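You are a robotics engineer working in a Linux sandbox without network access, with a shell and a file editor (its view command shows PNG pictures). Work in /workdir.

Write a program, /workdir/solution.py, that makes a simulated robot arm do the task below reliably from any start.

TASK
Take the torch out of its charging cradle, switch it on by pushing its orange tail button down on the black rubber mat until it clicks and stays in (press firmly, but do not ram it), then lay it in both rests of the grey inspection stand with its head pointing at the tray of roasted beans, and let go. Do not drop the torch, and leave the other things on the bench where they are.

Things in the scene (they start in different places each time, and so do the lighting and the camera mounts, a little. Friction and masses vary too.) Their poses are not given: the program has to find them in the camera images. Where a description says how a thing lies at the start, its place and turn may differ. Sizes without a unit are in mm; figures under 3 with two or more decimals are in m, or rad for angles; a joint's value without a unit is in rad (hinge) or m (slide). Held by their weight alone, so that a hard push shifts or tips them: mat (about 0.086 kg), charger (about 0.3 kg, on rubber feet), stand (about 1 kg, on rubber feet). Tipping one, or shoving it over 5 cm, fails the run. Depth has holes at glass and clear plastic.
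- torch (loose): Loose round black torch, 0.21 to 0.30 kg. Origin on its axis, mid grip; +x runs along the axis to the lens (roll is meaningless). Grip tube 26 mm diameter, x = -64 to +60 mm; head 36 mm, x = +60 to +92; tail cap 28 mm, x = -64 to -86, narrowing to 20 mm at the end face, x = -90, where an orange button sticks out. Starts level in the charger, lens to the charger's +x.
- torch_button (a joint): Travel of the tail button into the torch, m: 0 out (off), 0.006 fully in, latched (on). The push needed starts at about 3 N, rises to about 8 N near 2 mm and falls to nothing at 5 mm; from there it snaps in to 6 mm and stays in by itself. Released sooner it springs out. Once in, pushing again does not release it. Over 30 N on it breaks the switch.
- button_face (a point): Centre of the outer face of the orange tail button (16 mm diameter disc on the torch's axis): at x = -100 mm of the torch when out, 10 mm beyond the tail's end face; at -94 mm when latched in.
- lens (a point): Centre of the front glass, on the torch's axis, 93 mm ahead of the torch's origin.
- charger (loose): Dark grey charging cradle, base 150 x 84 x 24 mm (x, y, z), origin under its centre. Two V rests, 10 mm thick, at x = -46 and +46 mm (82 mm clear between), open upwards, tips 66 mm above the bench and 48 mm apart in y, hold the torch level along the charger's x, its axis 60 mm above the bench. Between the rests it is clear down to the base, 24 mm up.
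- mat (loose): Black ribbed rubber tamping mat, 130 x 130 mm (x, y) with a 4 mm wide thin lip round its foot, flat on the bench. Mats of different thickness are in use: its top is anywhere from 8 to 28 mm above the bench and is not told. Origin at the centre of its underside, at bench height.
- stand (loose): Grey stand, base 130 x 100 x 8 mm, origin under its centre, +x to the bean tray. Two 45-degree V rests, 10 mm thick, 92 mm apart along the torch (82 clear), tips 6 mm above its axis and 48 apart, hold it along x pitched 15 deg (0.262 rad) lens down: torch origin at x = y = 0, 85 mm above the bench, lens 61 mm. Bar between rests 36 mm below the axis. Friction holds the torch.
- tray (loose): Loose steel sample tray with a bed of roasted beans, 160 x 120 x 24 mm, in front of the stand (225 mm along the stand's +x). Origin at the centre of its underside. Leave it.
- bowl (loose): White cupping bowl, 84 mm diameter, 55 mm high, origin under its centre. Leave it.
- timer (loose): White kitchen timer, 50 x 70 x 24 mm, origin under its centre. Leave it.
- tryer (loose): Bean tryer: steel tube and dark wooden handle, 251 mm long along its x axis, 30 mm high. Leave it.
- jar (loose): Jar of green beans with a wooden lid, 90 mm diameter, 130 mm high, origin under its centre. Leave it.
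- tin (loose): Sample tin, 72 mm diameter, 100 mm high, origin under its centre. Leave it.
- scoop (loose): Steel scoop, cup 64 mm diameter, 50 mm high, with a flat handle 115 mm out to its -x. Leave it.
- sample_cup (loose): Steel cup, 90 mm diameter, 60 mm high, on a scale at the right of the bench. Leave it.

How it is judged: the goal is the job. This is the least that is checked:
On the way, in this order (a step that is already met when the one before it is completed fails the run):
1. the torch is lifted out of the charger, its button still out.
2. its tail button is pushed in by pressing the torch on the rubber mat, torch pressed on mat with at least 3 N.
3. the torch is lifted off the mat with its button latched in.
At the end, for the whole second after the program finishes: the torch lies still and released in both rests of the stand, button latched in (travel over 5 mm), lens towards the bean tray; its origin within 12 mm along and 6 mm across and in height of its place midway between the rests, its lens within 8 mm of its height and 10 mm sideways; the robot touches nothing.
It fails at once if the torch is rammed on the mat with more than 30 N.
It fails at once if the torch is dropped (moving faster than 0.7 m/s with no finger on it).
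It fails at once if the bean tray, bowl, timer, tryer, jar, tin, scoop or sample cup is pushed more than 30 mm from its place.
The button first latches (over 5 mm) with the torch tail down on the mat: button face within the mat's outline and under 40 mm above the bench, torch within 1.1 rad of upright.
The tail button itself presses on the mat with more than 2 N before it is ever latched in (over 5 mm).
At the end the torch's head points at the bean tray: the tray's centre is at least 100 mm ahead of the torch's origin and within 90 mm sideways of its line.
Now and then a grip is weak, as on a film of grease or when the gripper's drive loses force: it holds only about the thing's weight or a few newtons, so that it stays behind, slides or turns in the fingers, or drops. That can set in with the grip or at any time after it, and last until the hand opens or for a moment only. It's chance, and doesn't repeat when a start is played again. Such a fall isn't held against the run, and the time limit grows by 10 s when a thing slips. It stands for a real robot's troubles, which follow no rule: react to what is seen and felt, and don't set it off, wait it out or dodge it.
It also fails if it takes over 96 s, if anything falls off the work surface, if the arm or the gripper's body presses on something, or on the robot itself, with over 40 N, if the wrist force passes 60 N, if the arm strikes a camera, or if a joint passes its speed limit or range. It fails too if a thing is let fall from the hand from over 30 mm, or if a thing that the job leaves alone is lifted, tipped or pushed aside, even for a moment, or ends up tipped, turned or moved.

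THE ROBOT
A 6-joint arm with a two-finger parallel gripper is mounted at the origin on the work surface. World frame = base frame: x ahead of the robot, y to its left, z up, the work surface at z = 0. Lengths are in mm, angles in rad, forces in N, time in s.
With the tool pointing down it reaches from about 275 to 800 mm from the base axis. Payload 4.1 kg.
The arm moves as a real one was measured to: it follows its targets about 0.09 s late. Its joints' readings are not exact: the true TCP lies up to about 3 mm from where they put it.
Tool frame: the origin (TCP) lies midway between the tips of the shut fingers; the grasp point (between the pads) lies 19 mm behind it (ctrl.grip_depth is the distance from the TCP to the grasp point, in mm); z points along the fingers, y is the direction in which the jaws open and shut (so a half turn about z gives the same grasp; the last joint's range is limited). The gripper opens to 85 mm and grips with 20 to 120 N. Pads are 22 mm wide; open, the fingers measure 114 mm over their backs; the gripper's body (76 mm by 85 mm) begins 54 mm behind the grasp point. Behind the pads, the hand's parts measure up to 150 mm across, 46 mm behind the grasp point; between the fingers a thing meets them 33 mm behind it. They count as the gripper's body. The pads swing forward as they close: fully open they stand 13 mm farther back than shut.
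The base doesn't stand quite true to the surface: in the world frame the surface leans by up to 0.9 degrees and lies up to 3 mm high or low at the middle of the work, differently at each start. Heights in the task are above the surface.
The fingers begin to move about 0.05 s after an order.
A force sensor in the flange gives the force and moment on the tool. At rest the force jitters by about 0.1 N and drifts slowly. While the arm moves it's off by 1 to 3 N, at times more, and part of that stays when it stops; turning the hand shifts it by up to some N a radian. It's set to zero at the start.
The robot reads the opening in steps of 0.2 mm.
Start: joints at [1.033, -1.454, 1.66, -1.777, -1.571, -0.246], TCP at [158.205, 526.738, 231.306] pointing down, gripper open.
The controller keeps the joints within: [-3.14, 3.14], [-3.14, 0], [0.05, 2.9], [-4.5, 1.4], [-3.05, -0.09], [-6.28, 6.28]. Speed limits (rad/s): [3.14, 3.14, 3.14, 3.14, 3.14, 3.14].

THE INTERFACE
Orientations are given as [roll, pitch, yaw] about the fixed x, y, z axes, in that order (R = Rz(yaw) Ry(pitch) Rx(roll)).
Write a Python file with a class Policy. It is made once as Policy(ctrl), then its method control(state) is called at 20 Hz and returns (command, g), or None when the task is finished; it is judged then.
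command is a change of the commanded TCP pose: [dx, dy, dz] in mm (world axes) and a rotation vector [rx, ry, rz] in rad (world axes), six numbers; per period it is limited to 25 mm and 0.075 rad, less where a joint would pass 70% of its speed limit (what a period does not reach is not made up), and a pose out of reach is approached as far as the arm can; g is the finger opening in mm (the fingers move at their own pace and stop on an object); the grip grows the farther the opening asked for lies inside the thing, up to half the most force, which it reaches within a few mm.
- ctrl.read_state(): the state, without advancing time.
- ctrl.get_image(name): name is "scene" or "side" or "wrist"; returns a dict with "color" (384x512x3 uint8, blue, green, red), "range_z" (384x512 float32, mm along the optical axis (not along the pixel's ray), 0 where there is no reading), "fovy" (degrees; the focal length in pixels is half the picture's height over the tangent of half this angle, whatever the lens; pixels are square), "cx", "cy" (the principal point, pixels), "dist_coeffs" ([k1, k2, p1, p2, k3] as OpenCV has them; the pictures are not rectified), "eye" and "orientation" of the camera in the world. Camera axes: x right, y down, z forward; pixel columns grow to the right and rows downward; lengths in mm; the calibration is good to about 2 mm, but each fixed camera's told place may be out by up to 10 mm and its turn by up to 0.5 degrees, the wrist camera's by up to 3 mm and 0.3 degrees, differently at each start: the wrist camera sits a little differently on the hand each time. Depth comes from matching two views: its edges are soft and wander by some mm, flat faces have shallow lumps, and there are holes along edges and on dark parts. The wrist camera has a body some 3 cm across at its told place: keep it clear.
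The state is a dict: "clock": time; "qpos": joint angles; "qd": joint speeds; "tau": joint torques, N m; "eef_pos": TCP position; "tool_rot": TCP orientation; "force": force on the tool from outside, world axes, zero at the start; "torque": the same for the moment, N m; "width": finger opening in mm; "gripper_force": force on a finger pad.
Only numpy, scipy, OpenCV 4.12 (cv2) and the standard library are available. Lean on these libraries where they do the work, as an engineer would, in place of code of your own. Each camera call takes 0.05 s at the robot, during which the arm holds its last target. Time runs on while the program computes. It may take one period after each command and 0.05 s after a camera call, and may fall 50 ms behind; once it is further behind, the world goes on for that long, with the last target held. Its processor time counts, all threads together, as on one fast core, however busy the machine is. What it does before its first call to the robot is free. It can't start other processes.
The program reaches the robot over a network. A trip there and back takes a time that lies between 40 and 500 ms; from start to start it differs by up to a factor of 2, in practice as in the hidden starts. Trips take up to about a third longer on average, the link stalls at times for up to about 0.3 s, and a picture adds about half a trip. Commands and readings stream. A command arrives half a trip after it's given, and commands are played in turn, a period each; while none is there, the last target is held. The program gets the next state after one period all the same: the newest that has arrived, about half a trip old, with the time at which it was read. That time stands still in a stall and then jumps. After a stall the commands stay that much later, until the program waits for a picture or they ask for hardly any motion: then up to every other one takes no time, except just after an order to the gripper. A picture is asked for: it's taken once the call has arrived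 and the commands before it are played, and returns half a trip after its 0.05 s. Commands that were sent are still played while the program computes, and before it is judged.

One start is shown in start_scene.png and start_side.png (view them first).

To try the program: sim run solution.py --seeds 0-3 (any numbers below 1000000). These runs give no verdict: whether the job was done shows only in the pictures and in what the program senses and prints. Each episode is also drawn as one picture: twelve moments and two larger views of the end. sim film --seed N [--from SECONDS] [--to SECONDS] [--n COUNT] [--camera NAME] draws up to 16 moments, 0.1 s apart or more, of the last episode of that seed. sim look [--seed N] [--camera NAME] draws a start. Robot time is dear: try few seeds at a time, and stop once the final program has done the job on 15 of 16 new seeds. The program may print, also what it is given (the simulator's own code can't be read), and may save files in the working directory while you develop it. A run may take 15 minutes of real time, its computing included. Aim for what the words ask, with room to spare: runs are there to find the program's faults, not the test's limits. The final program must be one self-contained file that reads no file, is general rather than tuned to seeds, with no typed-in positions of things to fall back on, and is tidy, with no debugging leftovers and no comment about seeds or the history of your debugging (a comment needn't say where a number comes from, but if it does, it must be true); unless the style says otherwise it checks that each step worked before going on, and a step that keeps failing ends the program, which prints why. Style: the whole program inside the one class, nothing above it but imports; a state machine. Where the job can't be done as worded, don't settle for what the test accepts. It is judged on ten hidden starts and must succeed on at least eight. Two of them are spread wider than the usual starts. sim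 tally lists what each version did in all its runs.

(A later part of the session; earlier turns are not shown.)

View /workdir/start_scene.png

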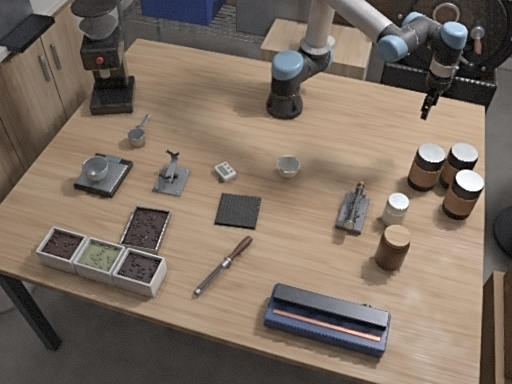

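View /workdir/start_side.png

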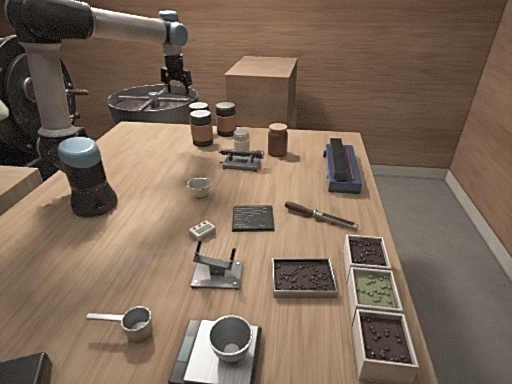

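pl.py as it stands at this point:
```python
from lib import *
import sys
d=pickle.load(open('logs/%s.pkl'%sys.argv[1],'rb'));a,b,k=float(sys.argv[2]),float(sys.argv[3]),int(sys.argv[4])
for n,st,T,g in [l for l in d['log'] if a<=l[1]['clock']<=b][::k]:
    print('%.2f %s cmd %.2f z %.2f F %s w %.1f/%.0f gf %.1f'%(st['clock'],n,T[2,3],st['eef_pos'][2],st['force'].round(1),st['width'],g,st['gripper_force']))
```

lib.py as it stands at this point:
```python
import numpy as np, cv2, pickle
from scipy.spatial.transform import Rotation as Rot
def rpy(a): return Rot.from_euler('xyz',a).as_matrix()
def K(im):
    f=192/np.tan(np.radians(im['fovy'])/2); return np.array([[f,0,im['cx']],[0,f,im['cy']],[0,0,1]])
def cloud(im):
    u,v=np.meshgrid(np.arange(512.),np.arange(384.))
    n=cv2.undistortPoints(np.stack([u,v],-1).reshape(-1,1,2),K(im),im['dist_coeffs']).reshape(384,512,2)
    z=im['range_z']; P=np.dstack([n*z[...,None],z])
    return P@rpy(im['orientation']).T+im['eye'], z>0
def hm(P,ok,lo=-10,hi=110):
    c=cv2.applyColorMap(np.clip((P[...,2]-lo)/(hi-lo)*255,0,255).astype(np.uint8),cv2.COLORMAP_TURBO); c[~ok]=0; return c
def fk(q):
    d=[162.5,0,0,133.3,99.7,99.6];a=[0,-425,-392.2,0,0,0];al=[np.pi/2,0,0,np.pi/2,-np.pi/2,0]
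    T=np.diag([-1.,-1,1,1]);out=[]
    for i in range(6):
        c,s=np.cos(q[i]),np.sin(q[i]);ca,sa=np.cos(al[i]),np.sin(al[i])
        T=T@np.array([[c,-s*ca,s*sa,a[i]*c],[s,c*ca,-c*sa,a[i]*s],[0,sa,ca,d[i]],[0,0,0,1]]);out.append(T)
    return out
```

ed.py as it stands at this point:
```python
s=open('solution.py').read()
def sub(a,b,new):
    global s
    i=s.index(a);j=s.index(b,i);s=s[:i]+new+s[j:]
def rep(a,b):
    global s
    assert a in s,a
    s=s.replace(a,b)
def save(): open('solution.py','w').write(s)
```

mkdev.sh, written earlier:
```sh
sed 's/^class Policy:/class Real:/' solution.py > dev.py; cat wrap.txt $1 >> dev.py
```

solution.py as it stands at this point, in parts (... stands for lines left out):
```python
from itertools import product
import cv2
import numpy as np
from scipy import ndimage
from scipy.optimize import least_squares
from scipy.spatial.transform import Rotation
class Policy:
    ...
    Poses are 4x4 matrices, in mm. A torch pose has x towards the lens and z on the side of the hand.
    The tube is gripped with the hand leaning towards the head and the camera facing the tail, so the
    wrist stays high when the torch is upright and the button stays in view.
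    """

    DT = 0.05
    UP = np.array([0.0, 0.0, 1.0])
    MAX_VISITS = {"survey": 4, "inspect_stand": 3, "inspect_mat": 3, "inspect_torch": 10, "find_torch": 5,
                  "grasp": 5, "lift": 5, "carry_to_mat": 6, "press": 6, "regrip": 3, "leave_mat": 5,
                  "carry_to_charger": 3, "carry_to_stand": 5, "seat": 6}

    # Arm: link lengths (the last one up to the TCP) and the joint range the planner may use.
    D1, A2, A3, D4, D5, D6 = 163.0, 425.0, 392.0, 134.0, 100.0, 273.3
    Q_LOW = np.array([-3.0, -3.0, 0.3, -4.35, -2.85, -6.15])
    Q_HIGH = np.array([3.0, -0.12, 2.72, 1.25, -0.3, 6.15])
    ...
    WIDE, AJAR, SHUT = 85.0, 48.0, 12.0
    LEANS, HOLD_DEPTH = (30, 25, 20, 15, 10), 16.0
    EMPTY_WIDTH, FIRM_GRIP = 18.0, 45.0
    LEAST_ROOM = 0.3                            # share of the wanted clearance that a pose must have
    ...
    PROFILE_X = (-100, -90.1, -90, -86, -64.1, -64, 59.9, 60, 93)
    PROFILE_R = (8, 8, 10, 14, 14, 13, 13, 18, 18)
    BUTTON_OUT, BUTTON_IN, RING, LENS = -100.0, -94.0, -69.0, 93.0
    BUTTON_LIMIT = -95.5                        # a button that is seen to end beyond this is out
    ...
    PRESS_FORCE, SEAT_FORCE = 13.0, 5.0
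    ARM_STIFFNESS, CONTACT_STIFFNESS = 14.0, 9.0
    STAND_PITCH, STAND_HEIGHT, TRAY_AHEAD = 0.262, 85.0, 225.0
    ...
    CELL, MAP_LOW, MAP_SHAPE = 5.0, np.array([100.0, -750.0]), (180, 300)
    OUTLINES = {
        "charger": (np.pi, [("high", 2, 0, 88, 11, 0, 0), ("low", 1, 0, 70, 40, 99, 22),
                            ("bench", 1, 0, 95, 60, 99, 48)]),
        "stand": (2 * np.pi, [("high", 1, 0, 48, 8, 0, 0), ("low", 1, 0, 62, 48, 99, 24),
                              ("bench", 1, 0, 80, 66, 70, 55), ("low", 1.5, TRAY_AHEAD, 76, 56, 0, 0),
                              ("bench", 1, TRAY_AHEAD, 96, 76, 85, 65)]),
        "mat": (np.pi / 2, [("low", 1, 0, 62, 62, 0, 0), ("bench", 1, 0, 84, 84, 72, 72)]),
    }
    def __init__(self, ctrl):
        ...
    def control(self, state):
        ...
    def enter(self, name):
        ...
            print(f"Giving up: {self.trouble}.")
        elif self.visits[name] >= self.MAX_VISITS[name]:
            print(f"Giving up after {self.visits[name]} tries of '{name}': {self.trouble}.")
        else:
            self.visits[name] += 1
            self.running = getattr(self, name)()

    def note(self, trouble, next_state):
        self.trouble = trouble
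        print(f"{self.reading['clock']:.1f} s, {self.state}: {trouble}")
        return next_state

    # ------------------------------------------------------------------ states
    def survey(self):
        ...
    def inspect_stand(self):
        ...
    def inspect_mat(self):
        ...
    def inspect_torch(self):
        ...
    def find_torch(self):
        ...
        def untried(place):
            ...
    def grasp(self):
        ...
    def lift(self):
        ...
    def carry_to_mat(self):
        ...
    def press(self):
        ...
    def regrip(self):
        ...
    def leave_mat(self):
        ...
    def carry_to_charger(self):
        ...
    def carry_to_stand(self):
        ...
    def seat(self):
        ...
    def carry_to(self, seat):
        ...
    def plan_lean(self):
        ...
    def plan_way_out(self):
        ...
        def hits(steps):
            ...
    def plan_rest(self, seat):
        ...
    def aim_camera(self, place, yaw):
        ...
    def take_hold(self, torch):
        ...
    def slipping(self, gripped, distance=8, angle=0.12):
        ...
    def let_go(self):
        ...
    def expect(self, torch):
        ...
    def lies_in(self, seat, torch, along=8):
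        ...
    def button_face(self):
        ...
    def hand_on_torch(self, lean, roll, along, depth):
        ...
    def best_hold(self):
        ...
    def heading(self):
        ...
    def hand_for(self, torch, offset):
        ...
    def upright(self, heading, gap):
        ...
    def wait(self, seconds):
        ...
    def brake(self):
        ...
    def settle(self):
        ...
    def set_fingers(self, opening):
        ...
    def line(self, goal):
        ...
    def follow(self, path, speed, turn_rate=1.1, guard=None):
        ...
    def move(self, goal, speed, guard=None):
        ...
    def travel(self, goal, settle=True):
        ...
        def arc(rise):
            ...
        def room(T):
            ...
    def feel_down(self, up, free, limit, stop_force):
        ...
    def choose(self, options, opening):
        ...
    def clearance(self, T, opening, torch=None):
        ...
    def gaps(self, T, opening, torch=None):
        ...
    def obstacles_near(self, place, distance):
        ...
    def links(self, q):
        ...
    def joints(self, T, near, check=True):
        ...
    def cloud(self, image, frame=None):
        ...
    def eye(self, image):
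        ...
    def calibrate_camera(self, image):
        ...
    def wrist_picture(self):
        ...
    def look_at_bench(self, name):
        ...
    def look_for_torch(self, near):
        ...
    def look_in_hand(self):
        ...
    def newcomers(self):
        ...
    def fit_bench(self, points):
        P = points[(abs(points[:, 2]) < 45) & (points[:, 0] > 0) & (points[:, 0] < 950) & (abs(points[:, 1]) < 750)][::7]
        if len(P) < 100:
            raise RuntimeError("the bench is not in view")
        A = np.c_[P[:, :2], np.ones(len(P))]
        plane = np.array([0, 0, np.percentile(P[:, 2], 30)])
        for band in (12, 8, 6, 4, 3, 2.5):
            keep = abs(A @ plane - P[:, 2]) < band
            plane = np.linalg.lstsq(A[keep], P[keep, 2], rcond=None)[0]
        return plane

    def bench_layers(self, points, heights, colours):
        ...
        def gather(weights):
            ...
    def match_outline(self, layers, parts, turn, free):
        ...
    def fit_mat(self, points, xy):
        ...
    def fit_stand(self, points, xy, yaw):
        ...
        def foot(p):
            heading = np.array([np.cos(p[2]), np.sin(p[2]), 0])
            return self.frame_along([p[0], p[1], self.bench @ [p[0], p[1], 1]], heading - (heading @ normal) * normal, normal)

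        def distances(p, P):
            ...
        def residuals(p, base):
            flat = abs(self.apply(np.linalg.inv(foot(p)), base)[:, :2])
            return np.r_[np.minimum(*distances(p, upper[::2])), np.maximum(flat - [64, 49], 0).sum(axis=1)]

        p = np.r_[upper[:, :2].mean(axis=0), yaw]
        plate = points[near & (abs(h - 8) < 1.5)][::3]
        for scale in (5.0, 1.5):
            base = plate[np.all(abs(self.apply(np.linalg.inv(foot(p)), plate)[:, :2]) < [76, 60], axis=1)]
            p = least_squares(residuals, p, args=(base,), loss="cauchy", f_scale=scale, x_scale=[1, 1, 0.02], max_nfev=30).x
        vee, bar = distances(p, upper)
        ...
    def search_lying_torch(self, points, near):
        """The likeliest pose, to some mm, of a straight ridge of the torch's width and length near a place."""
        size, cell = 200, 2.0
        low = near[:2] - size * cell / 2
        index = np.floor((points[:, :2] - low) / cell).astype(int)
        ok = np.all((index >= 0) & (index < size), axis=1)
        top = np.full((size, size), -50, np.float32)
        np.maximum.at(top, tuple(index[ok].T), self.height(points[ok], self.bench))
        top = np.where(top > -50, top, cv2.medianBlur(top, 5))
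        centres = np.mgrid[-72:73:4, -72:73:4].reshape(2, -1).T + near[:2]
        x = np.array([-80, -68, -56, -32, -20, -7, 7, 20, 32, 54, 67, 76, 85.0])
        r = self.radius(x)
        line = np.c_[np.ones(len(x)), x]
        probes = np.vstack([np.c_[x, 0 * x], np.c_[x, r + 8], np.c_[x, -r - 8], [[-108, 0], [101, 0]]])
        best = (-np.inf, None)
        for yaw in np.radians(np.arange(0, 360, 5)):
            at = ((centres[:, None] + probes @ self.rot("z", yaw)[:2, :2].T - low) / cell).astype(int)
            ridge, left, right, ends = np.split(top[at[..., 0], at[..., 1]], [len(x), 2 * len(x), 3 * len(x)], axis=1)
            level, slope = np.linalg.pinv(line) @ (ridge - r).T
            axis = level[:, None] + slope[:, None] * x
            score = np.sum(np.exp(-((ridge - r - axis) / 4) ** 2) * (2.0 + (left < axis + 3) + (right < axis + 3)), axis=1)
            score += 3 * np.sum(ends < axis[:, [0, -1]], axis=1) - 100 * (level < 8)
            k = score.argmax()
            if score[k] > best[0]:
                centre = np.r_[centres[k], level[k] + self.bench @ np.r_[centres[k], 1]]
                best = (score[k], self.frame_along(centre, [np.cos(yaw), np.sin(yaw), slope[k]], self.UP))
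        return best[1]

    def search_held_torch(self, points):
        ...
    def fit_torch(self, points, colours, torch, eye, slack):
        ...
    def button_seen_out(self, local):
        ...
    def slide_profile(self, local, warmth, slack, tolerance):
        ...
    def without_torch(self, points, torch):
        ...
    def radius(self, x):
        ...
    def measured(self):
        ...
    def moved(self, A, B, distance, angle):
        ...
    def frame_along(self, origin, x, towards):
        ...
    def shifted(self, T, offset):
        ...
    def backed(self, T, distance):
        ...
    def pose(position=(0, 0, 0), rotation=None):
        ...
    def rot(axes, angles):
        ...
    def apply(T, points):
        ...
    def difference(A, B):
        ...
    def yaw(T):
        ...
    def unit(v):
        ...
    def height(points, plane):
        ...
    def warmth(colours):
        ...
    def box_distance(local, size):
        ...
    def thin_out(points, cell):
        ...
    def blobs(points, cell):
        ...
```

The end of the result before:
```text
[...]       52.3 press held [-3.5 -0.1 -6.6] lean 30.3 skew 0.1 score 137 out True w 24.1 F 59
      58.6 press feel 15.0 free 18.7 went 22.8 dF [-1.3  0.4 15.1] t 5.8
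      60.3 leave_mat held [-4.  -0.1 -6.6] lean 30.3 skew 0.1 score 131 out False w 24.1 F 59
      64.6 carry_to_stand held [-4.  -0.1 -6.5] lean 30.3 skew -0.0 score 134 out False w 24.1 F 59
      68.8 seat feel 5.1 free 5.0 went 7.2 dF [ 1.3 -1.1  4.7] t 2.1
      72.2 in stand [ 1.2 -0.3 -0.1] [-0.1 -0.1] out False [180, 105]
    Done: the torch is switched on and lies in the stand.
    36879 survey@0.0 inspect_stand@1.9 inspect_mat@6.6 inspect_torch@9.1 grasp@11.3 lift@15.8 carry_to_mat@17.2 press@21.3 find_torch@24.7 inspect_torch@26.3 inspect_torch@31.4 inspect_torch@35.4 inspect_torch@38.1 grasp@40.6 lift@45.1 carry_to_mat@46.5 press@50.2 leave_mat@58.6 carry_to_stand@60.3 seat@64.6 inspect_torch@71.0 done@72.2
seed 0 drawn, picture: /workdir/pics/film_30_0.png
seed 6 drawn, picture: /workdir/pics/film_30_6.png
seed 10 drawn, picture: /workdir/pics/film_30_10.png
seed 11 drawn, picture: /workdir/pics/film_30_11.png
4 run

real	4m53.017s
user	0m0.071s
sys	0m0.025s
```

```bash
cd /workdir; python3 pl.py 78392 35.5 39.3 4; python3 pl.py 36879 21.3 25 4; sed -n 330,560p solution.py; awk 'length>120{print FILENAME": "FNR": "length}' solution.py
```

```text
35.50 carry_to_stand cmd 159.39 z 168.69 F [-3.4 -0.7 -3.6] w 26.2/12 gf 1.8
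35.68 carry_to_stand cmd 154.24 z 166.67 F [-3.7 -1.4 -3.6] w 26.2/12 gf 2.0
35.93 carry_to_stand cmd 148.28 z 162.85 F [-4.6 -2.1 -3. ] w 26.2/12 gf 2.2
36.12 carry_to_stand cmd 141.89 z 158.81 F [-5.1 -0.8 -1.2] w 26.2/12 gf 1.7
36.32 carry_to_stand cmd 135.55 z 153.82 F [-5.6 -1.5 -1.7] w 26.2/12 gf 2.9
36.40 carry_to_stand cmd 129.86 z 151.42 F [-4.5 -1.2 -1.9] w 26.2/12 gf 2.6
36.72 carry_to_stand cmd 126.13 z 141.73 F [-4.9 -1.6  2.2] w 26.2/12 gf 0.0
36.92 carry_to_stand cmd 125.08 z 138.76 F [-6.1 -0.1  2.6] w 26.2/12 gf 0.0
37.10 carry_to_stand cmd 125.04 z 133.40 F [-5.3 -1.7  2.5] w 26.2/12 gf 0.0
37.33 carry_to_stand cmd 125.04 z 127.54 F [-4.7 -2.6  2.6] w 26.2/12 gf 0.0
37.53 carry_to_stand cmd 125.04 z 125.24 F [-5.2 -2.3  2.6] w 26.2/12 gf 0.0
37.73 seat cmd 125.01 z 124.99 F [-5.  -2.1  2.7] w 26.2/12 gf 0.0
39.23 find_torch cmd 125.01 z 125.03 F [-4.9 -2.1  2.6] w 26.2/48 gf 0.0
21.32 press cmd 160.74 z 160.38 F [ 1.   3.3 -2.4] w 24.5/12 gf 59.0
22.15 press cmd 157.42 z 160.47 F [ 1.   3.6 -1.9] w 24.5/12 gf 59.0
22.29 press cmd 145.41 z 160.48 F [ 0.9  3.7 -2.2] w 24.5/12 gf 59.0
22.54 press cmd 130.17 z 159.83 F [0.9 3.4 0. ] w 26.4/12 gf 0.0
22.73 press cmd 118.16 z 154.47 F [ 0.5  3.6 -1.7] w 26.4/12 gf 1.1
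22.95 press cmd 114.84 z 139.78 F [0.9 3.3 0.9] w 26.4/12 gf 0.0
23.16 press cmd 114.80 z 124.68 F [0.7 3.2 0.4] w 26.4/12 gf 0.0
23.36 press cmd 114.80 z 116.02 F [ 0.4  3.8 -0.2] w 26.4/12 gf 0.0
24.71 find_torch cmd 114.80 z 114.77 F [ 0.2  3.8 -0.1] w 26.4/48 gf 0.0
24.88 find_torch cmd 114.80 z 114.77 F [ 0.2  4.  -0.2] w 26.4/48 gf 0.0
                yield from self.move(self.hand_for(erect, -self.BUTTON_IN * self.UP), 40)
                continue
            hold = torch @ self.best_hold()
            self.held, self.opening = None, self.AJAR
            yield from self.wait(0.25)
            if self.clearance(hold, self.AJAR) > self.LEAST_ROOM:
                yield from self.move(hold, 90)
            if not (yield from self.take_hold(torch)):
                return self.note("the fingers did not close on the tube", "find_torch")
            break
        return "leave_mat"

    def leave_mat(self):
        gripped = self.held
        yield from self.move(self.shifted(self.target, 60 * self.UP), 90)
        self.look_in_hand()
        self.switched_on = self.switched_on and not self.button_out
        if not self.switched_on:
            return self.note("the button has not been pressed home", "press")
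        if self.slipping(gripped):
            return self.note("the torch slips in the fingers", "press")
        return "carry_to_stand"

    def carry_to_charger(self):
        return (yield from self.carry_to(self.charger))

    def carry_to_stand(self):
        return (yield from self.carry_to(self.stand))

    def seat(self):
        """Lower the torch until its support is felt, and let go."""
        up = self.frame_along(self.rest[:3, 3], self.rest[:3, 0], self.UP)[:3, 2]
        for retry in (False, True):
            if retry:
                yield from self.move(self.shifted(self.target, 20 * up), 60)
                self.look_in_hand()
            yield from self.move(self.hand_for(self.rest, 7 * up), 60)
            yield from self.feel_down(up, 5, 12, self.SEAT_FORCE)
            gap = (self.measured() @ self.held - self.rest)[:3, 3] @ up
            if gap < 4.5:
                break
            self.note(f"the torch met something {gap:.0f} mm above its place", None)
        self.expect(self.rest)
        yield from self.let_go()
        return "inspect_torch"

    # ------------------------------------------------------------------ steps shared by states

    def carry_to(self, seat):
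        """Bring the torch over a pair of rests, and again if it has shifted in the hand on the way."""
        for _ in range(3):
            self.rest = self.plan_rest(seat)
            if self.rest is None:
                return self.note("held like this, the torch cannot be laid in the rests", "failed")
            gripped = self.held
            yield from self.travel(self.hand_for(self.rest, 45 * self.UP))
            self.look_in_hand()
            if not self.moved(self.held, gripped, 4, 0.07):
                break
            self.note("the torch has shifted in the fingers", None)
        return "seat"

    def plan_lean(self):
        """The best lean of the hand with which the arm still reaches the stand."""
        for lean in self.LEANS:
            if self.joints(self.backed(self.stand @ self.hand_on_torch(lean, 0, 0, 0), 55), np.zeros(6)) is not None:
                return lean
        raise RuntimeError("the stand is out of reach")

    def plan_way_out(self):
        """The moves that free the torch: straight up, or first sideways if something hangs over it."""
        obstacles = self.obstacles_near(self.torch[:3, 3], 220)
        across = self.unit(np.cross(self.UP, self.torch[:3, 0]))

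        def hits(steps):
            count, offset = 0, np.zeros(3)
            for step in steps:
                for share in (0.35, 0.7, 1.0):
                    x, y, z = self.apply(np.linalg.inv(self.shifted(self.torch, offset + share * step)), obstacles).T
                    count += np.sum((np.hypot(y, z) < self.radius(x)) & (abs(x) < 97))
                offset = offset + step
            return count

        if hits([35 * self.UP, 35 * self.UP]) < 4:
            return [35 * self.UP]
        return min(([side * across + 10 * self.UP, 70 * self.UP] for side in (0, 20, -20, 35, -35, 50, -50)), key=hits)

    def plan_rest(self, seat):
        """The torch's pose in the rests: midway, unless the fingers then have no room between them."""
        options = []
        for shift, roll in product((0, 5, -5, 12, -12, 20, -20, 28, -28), (0, 10, -10, 20, -20)):
            rest = seat @ self.pose([shift, 0, 0], self.rot("x", np.radians(roll)))
            hand = self.hand_for(rest, np.zeros(3))
            cost = abs(shift) + 30 * (abs(shift) > 5) + 0.3 * abs(roll)
            options.append((cost, [hand, self.backed(hand, 55), self.shifted(hand, 45 * self.UP)], rest))
        return self.choose(options, self.AJAR)

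    def aim_camera(self, place, yaw):
        """Move to where the wrist camera looks down on a place, with the hand turned as for gripping."""
        options = []
        for lean, turn, distance in product((30, 15, 0, -15), (0, 0.6, -0.6, np.pi), (310, 370)):
            R = self.rot("z", yaw + turn) @ self.hand_on_torch(lean, 0, 0, 0)[:3, :3]
            view = self.pose(place - R @ self.apply(self.camera, [0, -15, distance]), R)
            options.append((0.1 * distance - 0.3 * lean + 10 * abs(turn), [view], view))
        view = self.choose(options, self.WIDE)
        if view is None:
            raise RuntimeError("the place to be looked at is out of reach")
        self.opening = self.WIDE if self.target[2, 3] > 170 else self.opening
        yield from self.travel(view, settle=False)
        self.opening = self.WIDE
        yield from self.settle()

    def take_hold(self, torch):
        """Shut the fingers on the torch at a known pose; False if they do not stop at its tube."""
        yield from self.set_fingers(self.SHUT)
        if not 22 < self.reading["width"] < 29:
            return False
        torch = self.frame_along(torch[:3, 3], torch[:3, 0], np.cross(torch[:3, 0], self.target[:3, 1]))
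        self.held, self.seen_in_hand = np.linalg.inv(self.target) @ torch, True
        return True

    def slipping(self, gripped, distance=8, angle=0.12):
        return self.moved(self.held, gripped, distance, angle) or self.reading["gripper_force"] < self.FIRM_GRIP

    def let_go(self):
        self.held = None
        yield from self.set_fingers(self.AJAR)
        yield from self.move(self.backed(self.target, 55), 100)

    def expect(self, torch):
        self.expected = (torch[:3, 3], self.yaw(torch))

    def lies_in(self, seat, torch, along=8):
        local = np.linalg.inv(seat) @ torch
        ends = self.apply(local, [[-46, 0, 0], [46, 0, 0]])
        return local[0, 0] > 0 and abs(local[0, 3]) < along and abs(ends[:, 1:]).max() < along / 2

    def button_face(self):
        return self.BUTTON_OUT if self.button_out else self.BUTTON_IN

    def hand_on_torch(self, lean, roll, along, depth):
        R = self.rot("yx", np.radians([lean, roll])) @ np.diag([-1.0, 1.0, -1.0])
        return self.pose(np.array([along, 0, 0]) + depth * R[:, 2], R)

    def best_hold(self):
        return self.hand_on_torch(self.lean, 0, 0, self.HOLD_DEPTH)

    def heading(self):
        """Which way the hand faces while it holds the torch upright."""
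        return np.arctan2(-self.target[0, 1], self.target[1, 1])

    def hand_for(self, torch, offset):
        """The hand pose that puts the held torch at a pose moved by an offset."""
        return self.shifted(torch @ np.linalg.inv(self.held), offset)

    def upright(self, heading, gap):
        """The hand pose that holds the torch tail down, its button a gap above the mat's centre."""
        R = self.rot("yz", [-np.pi / 2, heading])
        return self.hand_for(self.pose(self.mat, R), (gap - self.button_face()) * self.UP)

    # ------------------------------------------------------------------ motion

    def wait(self, seconds):
        for _ in range(round(seconds / self.DT)):
            yield self.target

    def brake(self):
        while np.linalg.norm(self.last_step) > 0.5:
            yield self.shifted(self.target, 0.6 * self.last_step)

    def settle(self):
        """Wait for the arm to reach its target; if it comes to rest elsewhere, make up the rest."""
        goal, still, stamp = self.target, 0, None
        for _ in range(80):
            yield self.target
            if not self.moved(self.measured(), self.target, 0.8, 0.005) and abs(self.reading["qd"]).max() < 0.02:
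                return
            if self.reading["clock"] != stamp:
                stamp = self.reading["clock"]
                still = still + 1 if abs(self.reading["qd"]).max() < 0.01 else 0
            if still > 25:
                if self.moved(self.measured(), goal, 2, 0.01):
                    self.target = self.measured()
                    yield from self.follow(self.line(goal), 60)
                return

    def set_fingers(self, opening):
        """Order an opening and wait until the fingers have come to rest at it, or on something."""
        self.opening = opening
        yield from self.wait(0.5)
        widths = {}
        for _ in range(40):
            width = widths[self.reading["clock"]] = self.reading["width"]
            last = list(widths.values())[-3:]
            arrived = abs(width - opening) < 2 or (opening < width and self.reading["gripper_force"] > 5)
            if arrived and len(last) == 3 and np.ptp(last) < 0.5:
                return
            yield self.target

    def line(self, goal):
        start = self.target
        step, turn = self.difference(goal, start)
        return lambda u: self.pose(start[:3, 3] + u * step, Rotation.from_rotvec(u * turn).as_matrix() @ start[:3, :3])

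    def follow(self, path, speed, turn_rate=1.1, guard=None):
        """Run along path(0..1) with a smooth start and stop; False if a guard force cut it short."""
        samples = [path(u) for u in np.linspace(0, 1, 21)]
        q, slowest = self.reading["qpos"], 0.0
        for a, b in zip(samples, samples[1:]):
            step, turn = self.difference(b, a)
            slowest = max(slowest, np.linalg.norm(step) / speed, np.linalg.norm(turn) / turn_rate)
            qa, qb = self.joints(a, q), None
            if qa is not None:
                q, qb = qa, self.joints(b, qa)
            if qb is not None:
                slowest = max(slowest, abs(qb - qa).max() / 1.5)
        cruise = max(20 * slowest, 0.15) / self.DT
        ramp = np.hanning(int(min(cruise, 12)) + 2)[1:-1]
        progress = np.cumsum(np.convolve(np.ones(int(cruise) + 1), ramp))
        force = self.reading["force"]
        for u in progress / progress[-1]:
            yield path(u)
            if guard and np.linalg.norm(self.reading["force"] - force) > guard:
                return False
        return True

    def move(self, goal, speed, guard=None):
        arrived = yield from self.follow(self.line(goal), speed, 0.7, guard)
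        if arrived:
            yield from self.settle()
        return arrived
solution.py: 810: 121
solution.py: 880: 126
solution.py: 897: 124
solution.py: 923: 123
```

```bash
cd /workdir; cat > t7.py <<'E'
from lib import *
import glob
np.set_printoptions(precision=3,suppress=True)
for f in sorted(glob.glob('logs/*.pkl')):
    d=pickle.load(open(f,'rb'));L=d['log']
    i=next(k for k,l in enumerate(L) if l[0]=='grasp' and l[3]<20);j=next(k for k,l in enumerate(L) if k>i and l[0] not in('grasp','lift'))
    m=lambda a,b,key:np.mean([l[1][key] for l in L[a:b]],0)
    dF=m(j,j+4,'force')-m(i,i+4,'force');dT=m(j,j+4,'torque')-m(i,i+4,'torque');C=d['charger']
    print(f,C[:3,:3].T@dF,C[:3,:3].T@dT,'arm mm',(C[:3,1]@dT)/-dF[2]*1000)
E
python3 t7.py
```

```text
logs/12796.pkl [ 0.053  0.1   -2.842] [-0.005 -0.354 -0.007] arm mm -124.42667380884961
logs/16446.pkl [ 0.041  0.552 -3.629] [ 0.027 -0.369 -0.019] arm mm -101.79757749945928
logs/36879.pkl [ 0.192 -1.019 -3.439] [ 0.004 -0.321  0.014] arm mm -93.46748878387723
logs/39993.pkl [-0.006  0.212 -2.766] [ 0.002 -0.29   0.006] arm mm -104.81679535913952
logs/40028.pkl [ 0.418 -0.3   -3.297] [-0.007 -0.344  0.005] arm mm -104.14085504852227
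logs/41392.pkl [-1.341  0.178 -2.243] [ 0.017 -0.371  0.006] arm mm -165.69406068611642
logs/44423.pkl [-1.326 -0.645 -2.52 ] [ 0.01  -0.308  0.018] arm mm -123.00609988860711
logs/48203.pkl [-0.929 -0.073 -2.803] [-0.    -0.361 -0.014] arm mm -129.3214601799551
logs/78392.pkl [-0.425 -0.246 -3.088] [-0.034 -0.263  0.008] arm mm -85.3672351629752
logs/87887.pkl [-0.284 -0.634 -3.011] [-0.003 -0.374 -0.008] arm mm -124.36547696548017
logs/90810.pkl [ 0.262 -0.366 -2.794] [ 0.004 -0.351  0.014] arm mm -125.87388569940977
logs/98193.pkl [-0.39   0.534 -3.175] [-0.058 -0.355 -0.012] arm mm -111.77477630836178
```

```bash
cd /workdir; python3 - <<'E'
from ed import *
sub("    def settle","    def set_fingers",'''    def settle(self):
        """Wait until the arm is read to be at its target, or to have come to rest just short of it."""
        stamps_at_rest = set()
        for _ in range(80):
            yield self.target
            if abs(self.reading["qd"]).max() > 0.02:
                stamps_at_rest.clear()
                continue
            stamps_at_rest.add(self.reading["clock"])
            if len(stamps_at_rest) > 25 or not self.moved(self.measured(), self.target, 0.8, 0.005):
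                break
        if self.moved(self.measured(), self.target, 8, 0.05):
            raise RuntimeError("the arm does not reach its target")

''')
rep("self.carry_to(self.charger))",'self.carry_to(self.charger, "failed"))')
rep("self.carry_to(self.stand))",'self.carry_to(self.stand, "carry_to_charger"))')
rep("def carry_to(self, seat):","def carry_to(self, seat, if_no_room):")
rep('cannot be laid in the rests", "failed")','cannot be laid in the rests", if_no_room)')
rep('"inspect_torch": 10','"inspect_torch": 14')
rep("def note(self, trouble, next_state):","def note(self, trouble, next_state=None):")
rep('above its place", None)','above its place")');rep('in the fingers", None)','in the fingers")')
rep('''        P = points[(abs(points[:, 2]) < 45) & (points[:, 0] > 0) & (points[:, 0] < 950) & (abs(points[:, 1]) < 750)][::7]
''','''        """The plane z = a x + b y + c through the bare bench."""
        P = points[np.all(abs(points - [475, 0, 0]) < [475, 750, 45], axis=1)][::7]
''')
rep('''            return self.frame_along([p[0], p[1], self.bench @ [p[0], p[1], 1]], heading - (heading @ normal) * normal, normal)
''','''            origin = [p[0], p[1], self.bench @ [p[0], p[1], 1]]
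            return self.frame_along(origin, heading - (heading @ normal) * normal, normal)
''')
rep('''loss="cauchy", f_scale=scale, x_scale''','''loss="cauchy", f_scale=scale,
                              x_scale''')
rep('''            score = np.sum(np.exp(-((ridge - r - axis) / 4) ** 2) * (2.0 + (left < axis + 3) + (right < axis + 3)), axis=1)
''','''            flanks = 2.0 + (left < axis + 3) + (right < axis + 3)
            score = np.sum(np.exp(-((ridge - r - axis) / 4) ** 2) * flanks, axis=1)
''')
rep('''    def slipping(self, gripped, distance=8, angle=0.12):
''','''    def slipping(self, gripped, distance=8, angle=0.12):
        """Whether the torch has moved from a pose in the hand, or the pads press too lightly."""
''')
rep('''    def lies_in(self, seat, torch, along=8):
''','''    def lies_in(self, seat, torch, along=8):
        """Whether the torch lies head forward in a pair of rests: within `along` lengthwise, half that across."""
''')
rep('''    def hand_on_torch(self, lean, roll, along, depth):
''','''    def hand_on_torch(self, lean, roll, along, depth):
        """A tool pose in the torch's frame: lean and roll in degrees, place on the axis, depth of the TCP."""
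''')
save()
E
awk 'length>120{print FILENAME": "FNR": "length}' solution.py; python3 -c "import solution"; md5sum solution.py; time sim run solution.py --seeds 100-107
```

```text
bc5a0dae4ee1f12e209166ab964ff7da  solution.py
seed 100: ran (53.81 s, 0.91 s of it while the program computed)
  peaks (forces smoothed over 0.04 s; joint_speed as a share of its limit): {'wrist_N': 13.13, 'joint_speed': 0.33}
  printed:
    Done: the torch is switched on and lies in the stand.
seed 101: ran (43.04 s, 1.07 s of it while the program computed)
  peaks (forces smoothed over 0.04 s; joint_speed as a share of its limit): {'wrist_N': 14.07, 'joint_speed': 0.47}
  printed:
    Done: the torch is switched on and lies in the stand.
seed 102: ran (48.47 s, 1.09 s of it while the program computed)
  peaks (forces smoothed over 0.04 s; joint_speed as a share of its limit): {'wrist_N': 11.29, 'joint_speed': 0.29}
  printed:
    Done: the torch is switched on and lies in the stand.
seed 103: ran (46.03 s, 1.07 s of it while the program computed)
  peaks (forces smoothed over 0.04 s; joint_speed as a share of its limit): {'wrist_N': 11.48, 'joint_speed': 0.47}
  printed:
    Done: the torch is switched on and lies in the stand.
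seed 104: ran (42.64 s, 1.13 s of it while the program computed)
  peaks (forces smoothed over 0.04 s; joint_speed as a share of its limit): {'wrist_N': 12.92, 'joint_speed': 0.29}
  printed:
    Done: the torch is switched on and lies in the stand.
seed 105: ran (53.28 s, 1.19 s of it while the program computed)
  peaks (forces smoothed over 0.04 s; joint_speed as a share of its limit): {'wrist_N': 10.94, 'joint_speed': 0.39}
  printed:
    Done: the torch is switched on and lies in the stand.
seed 106: ran (49.78 s, 0.92 s of it while the program computed)
  peaks (forces smoothed over 0.04 s; joint_speed as a share of its limit): {'wrist_N': 17.31, 'joint_speed': 0.46}
  printed:
    Done: the torch is switched on and lies in the stand.
seed 107: ran (47.76 s, 1.44 s of it while the program computed)
  peaks (forces smoothed over 0.04 s; joint_speed as a share of its limit): {'wrist_N': 12.95, 'joint_speed': 0.29}
  printed:
    Done: the torch is switched on and lies in the stand.
seed 100 drawn, picture: /workdir/pics/film_38_100.png
seed 101 drawn, picture: /workdir/pics/film_38_101.png
seed 102 drawn, picture: /workdir/pics/film_38_102.png
seed 103 drawn, picture: /workdir/pics/film_38_103.png
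seed 104 drawn, picture: /workdir/pics/film_38_104.png
seed 105 drawn, picture: /workdir/pics/film_38_105.png
seed 106 drawn, picture: /workdir/pics/film_38_106.png
seed 107 drawn, picture: /workdir/pics/film_38_107.png
8 run

real	9m19.574s
user	0m0.103s
sys	0m0.022s
```

```bash
cd /workdir; time sim run solution.py --seeds 108-115; cat > ends.py <<'E'
import cv2,glob,numpy as np,sys
for k,rng in enumerate((range(100,108),range(108,116))):
    t=[]
    for s in rng:
        im=cv2.imread(sorted(glob.glob(f'pics/film_*_{s}.png'))[-1])
        a=np.vstack([np.hstack([im[:225,:300],im[450:675,900:1200]]),cv2.resize(im[675:],(600,225),interpolation=cv2.INTER_AREA)])
        a=cv2.resize(a,None,fx=1.1,fy=1.1);cv2.putText(a,str(s),(280,40),0,1,(0,255,255),2);t.append(a)
    t.append(t[0]*0)
    cv2.imwrite(f'm{k}.png',np.vstack([np.hstack(t[i:i+3]) for i in(0,3,6)]))
E
python3 ends.py
```

View /workdir/m0.png

View /workdir/m1.png

```text
seed 108: ran (52.3 s, 1.57 s of it while the program computed)
  peaks (forces smoothed over 0.04 s; joint_speed as a share of its limit): {'wrist_N': 13.18, 'joint_speed': 0.44}
  printed:
    Done: the torch is switched on and lies in the stand.
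seed 109: ran (45.13 s, 0.87 s of it while the program computed)
  peaks (forces smoothed over 0.04 s; joint_speed as a share of its limit): {'wrist_N': 14.02, 'joint_speed': 0.47}
  printed:
    Done: the torch is switched on and lies in the stand.
seed 110: ran (49.58 s, 1.27 s of it while the program computed)
  peaks (forces smoothed over 0.04 s; joint_speed as a share of its limit): {'wrist_N': 12.36, 'joint_speed': 0.35}
  printed:
    Done: the torch is switched on and lies in the stand.
seed 111: ran (45.21 s, 1.43 s of it while the program computed)
  peaks (forces smoothed over 0.04 s; joint_speed as a share of its limit): {'wrist_N': 12.07, 'joint_speed': 0.4}
  printed:
    Done: the torch is switched on and lies in the stand.
seed 112: ran (47.34 s, 1.16 s of it while the program computed)
  peaks (forces smoothed over 0.04 s; joint_speed as a share of its limit): {'wrist_N': 10.68, 'joint_speed': 0.27}
  printed:
    Done: the torch is switched on and lies in the stand.
seed 113: ran (46.61 s, 1.09 s of it while the program computed)
  peaks (forces smoothed over 0.04 s; joint_speed as a share of its limit): {'wrist_N': 13.24, 'joint_speed': 0.3}
  printed:
    Done: the torch is switched on and lies in the stand.
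seed 114: ran (40.7 s, 1.32 s of it while the program computed)
  peaks (forces smoothed over 0.04 s; joint_speed as a share of its limit): {'wrist_N': 17.4, 'joint_speed': 0.46}
  printed:
    Done: the torch is switched on and lies in the stand.
seed 115: ran (48.95 s, 1.33 s of it while the program computed)
  peaks (forces smoothed over 0.04 s; joint_speed as a share of its limit): {'wrist_N': 12.63, 'joint_speed': 0.34}
  printed:
    Done: the torch is switched on and lies in the stand.
seed 108 drawn, picture: /workdir/pics/film_46_108.png
seed 109 drawn, picture: /workdir/pics/film_46_109.png
seed 110 drawn, picture: /workdir/pics/film_46_110.png
seed 111 drawn, picture: /workdir/pics/film_46_111.png
seed 112 drawn, picture: /workdir/pics/film_46_112.png
seed 113 drawn, picture: /workdir/pics/film_46_113.png
seed 114 drawn, picture: /workdir/pics/film_46_114.png
seed 115 drawn, picture: /workdir/pics/film_46_115.png
8 run

real	7m9.159s
user	0m0.079s
sys	0m0.037s
```

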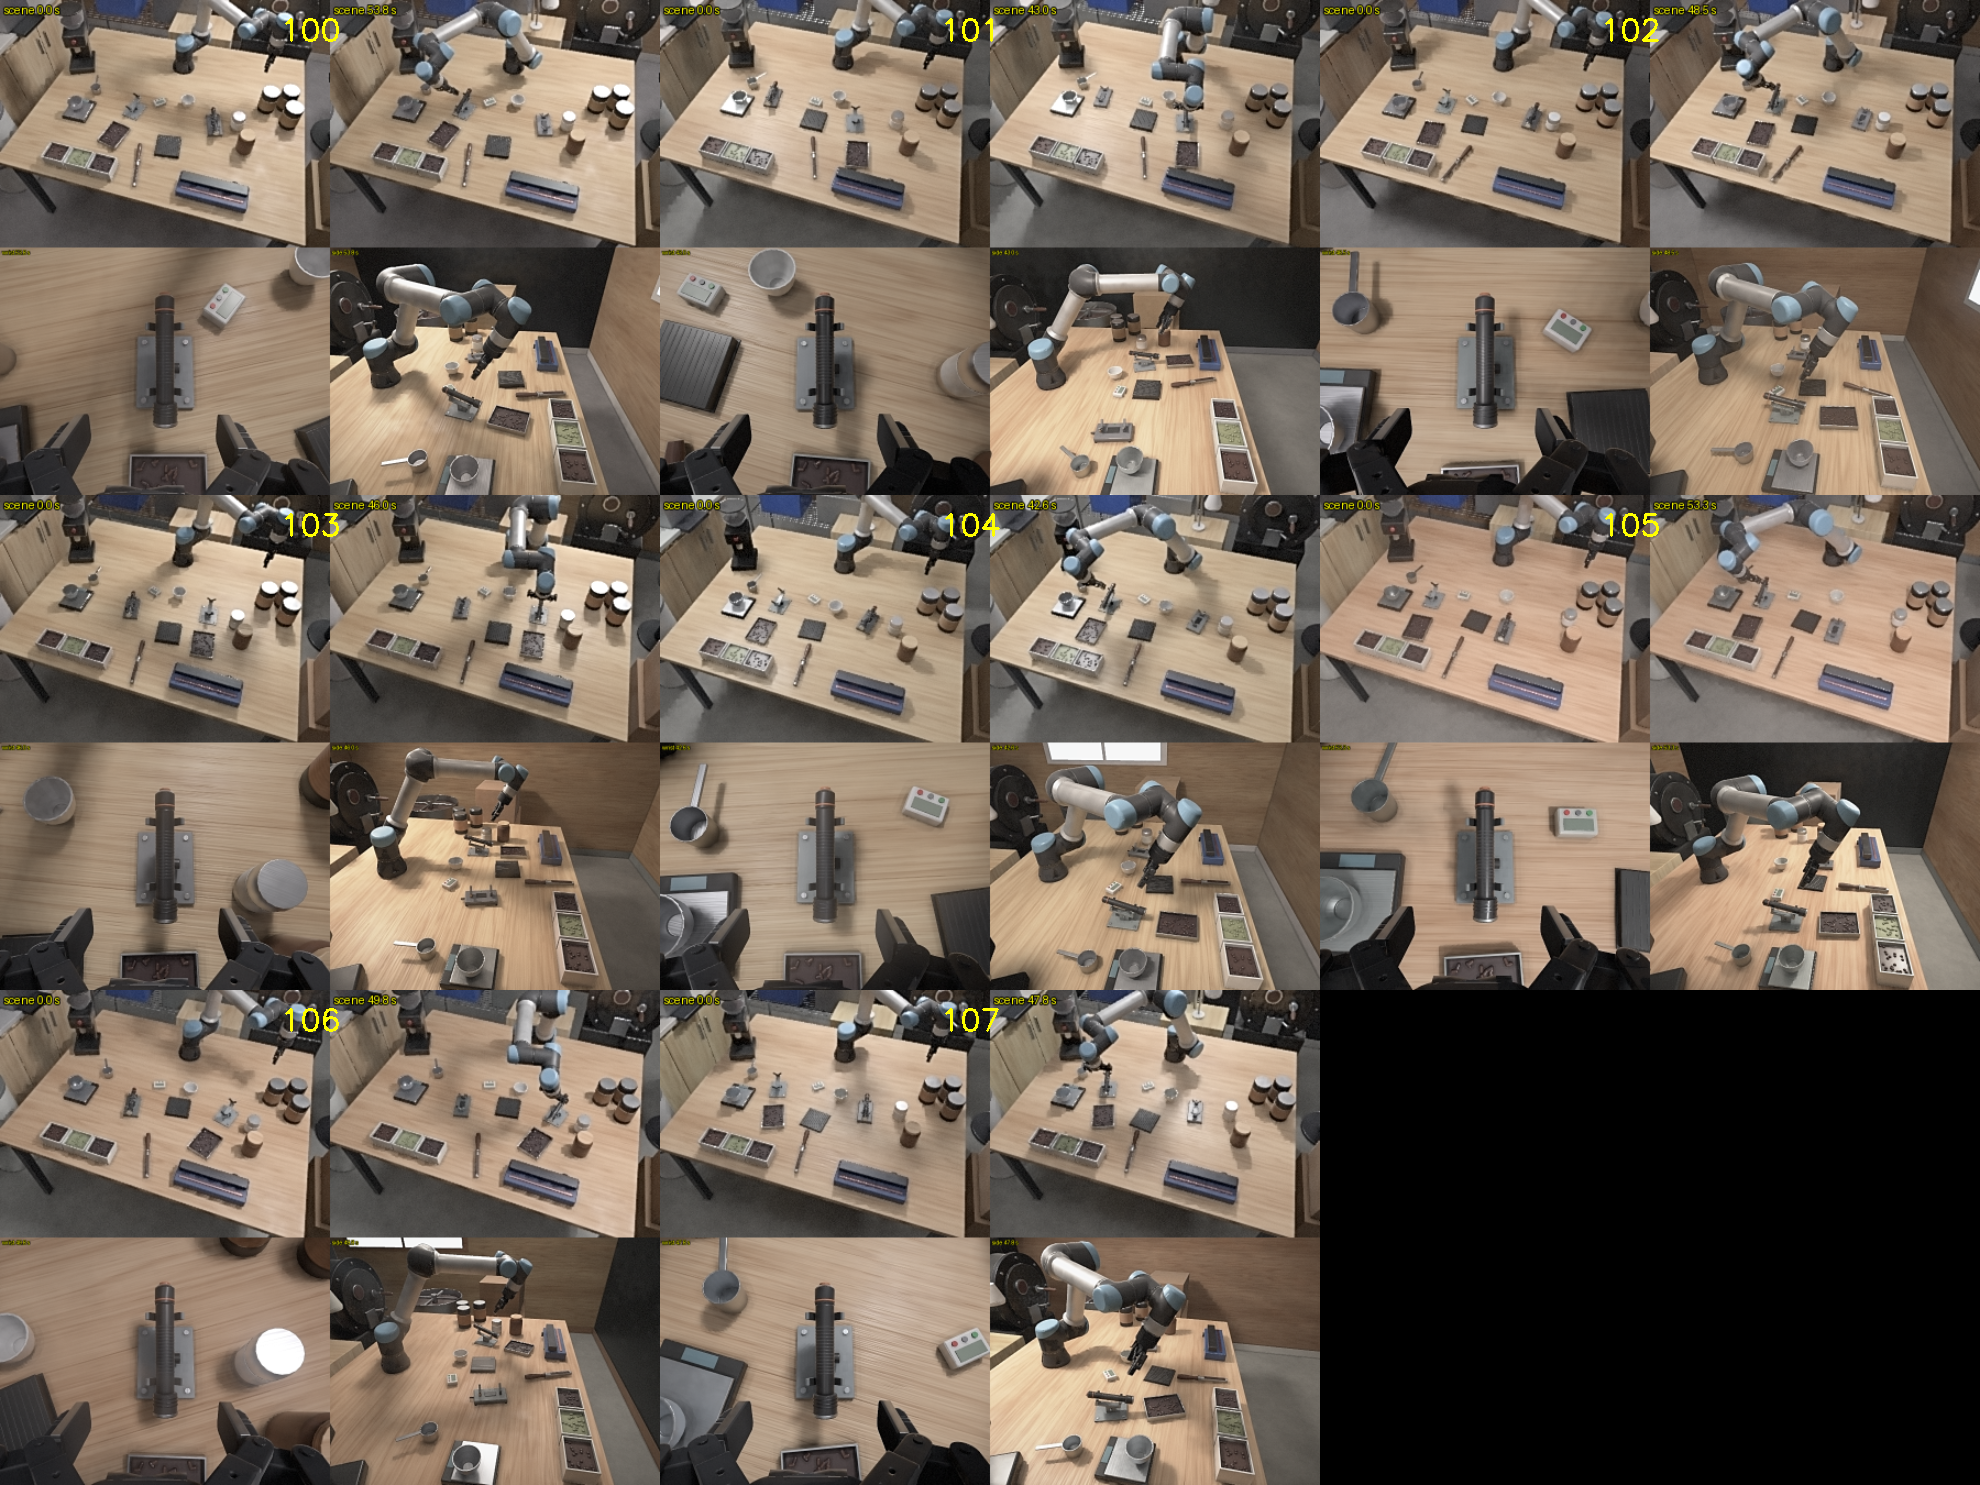

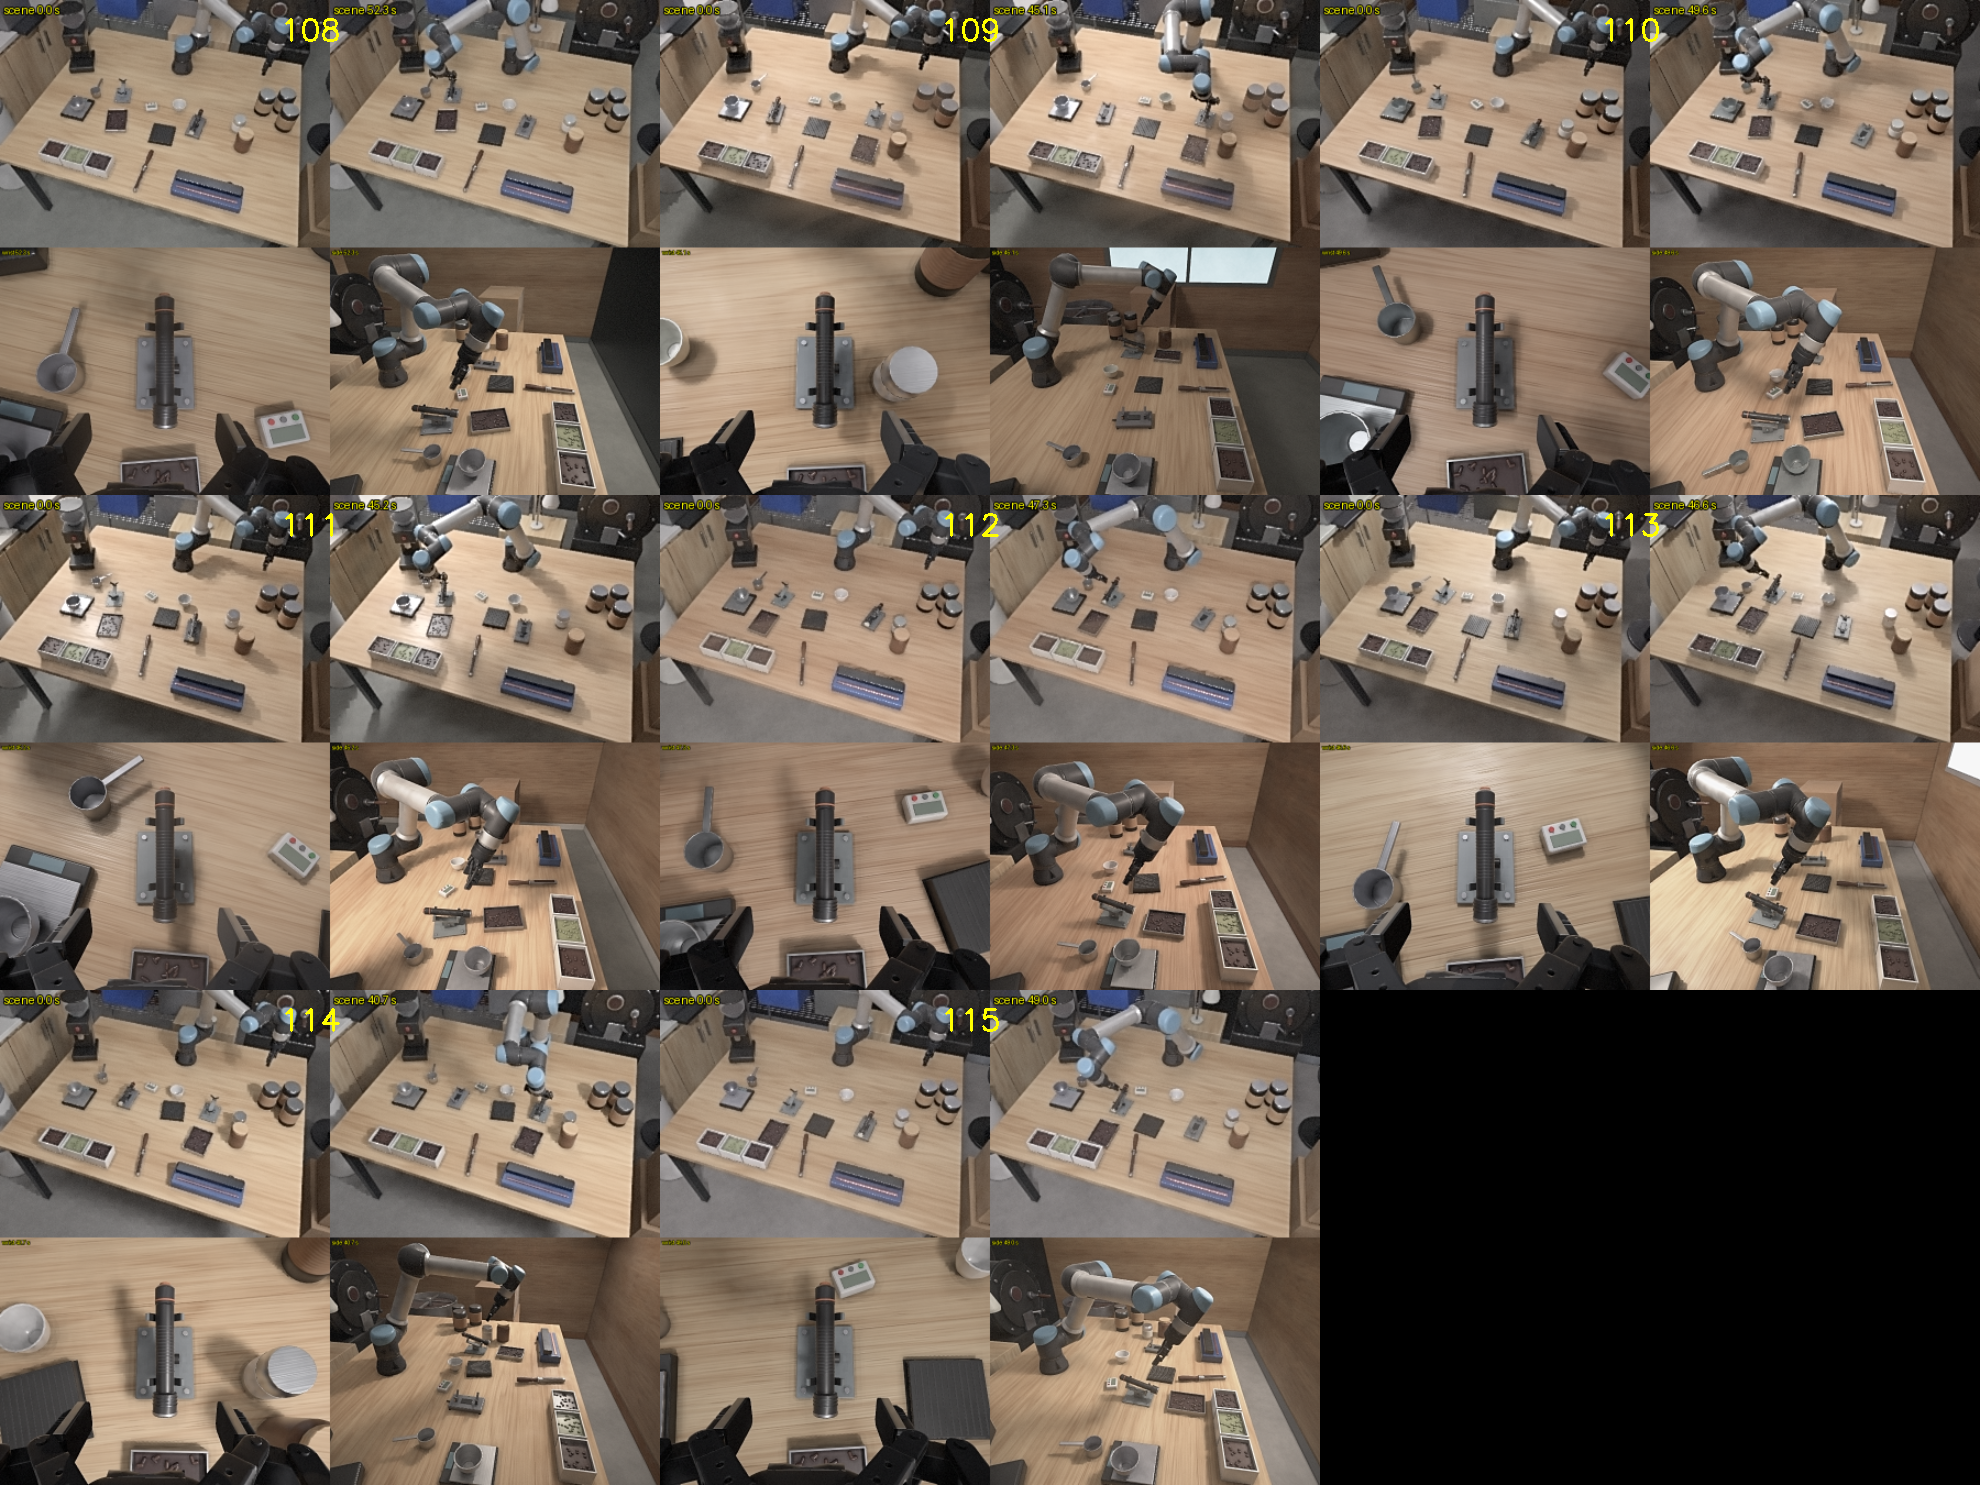

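```bash
cd /workdir; sim tally; md5sum solution.py; grep -n -i -E "seed|debug|pickle|open\(" solution.py; mkdir -p scratch; mv base.py dev*.py ed.py ends.py fault.txt lib.py m*.png mk.py mkdev.sh pl.py probe*.py soldbg.py t[0-9]*.py v.py wrap.txt data logs scratch/; rm -rf __pycache__; ls
```

```text
version 1, probe0.py: 2 runs, on seeds 0-1; peak wrist force 0 N, highest fall 0 mm, largest shift of a thing to be left alone 0 mm
version 2, probe0.py: 10 runs, on seeds 2-11; peak wrist force 0 N, highest fall 0 mm, largest shift of a thing to be left alone 0 mm
version 3, probe1.py: 2 runs, on seeds 1,8; peak wrist force 4 N, highest fall 0 mm, largest shift of a thing to be left alone 0 mm
version 4, dev.py: 1 runs, on seeds 1; peak wrist force 6 N, highest fall 0 mm, largest shift of a thing to be left alone 0 mm
version 5, dev.py: 3 runs, on seeds 2-4; peak wrist force 12 N, highest fall 0 mm, largest shift of a thing to be left alone 0 mm
version 6, dev.py: 4 runs, on seeds 5-8; peak wrist force 13 N, highest fall 0 mm, largest shift of a thing to be left alone 0 mm
version 7, devfault.py: 4 runs, on seeds 0,9-11; peak wrist force 15 N, highest fall 46 mm, largest shift of a thing to be left alone 0 mm
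version 8, devfault.py: 4 runs, on seeds 0,6,10-11; peak wrist force 14 N, highest fall 31 mm, largest shift of a thing to be left alone 2 mm
version 9, solution.py as it stands: 16 runs, on seeds 100-115; peak wrist force 17 N, highest fall 0 mm, largest shift of a thing to be left alone 0 mm
bc5a0dae4ee1f12e209166ab964ff7da  solution.py
pics
scratch
solution.py
start_scene.png
start_side.png
```

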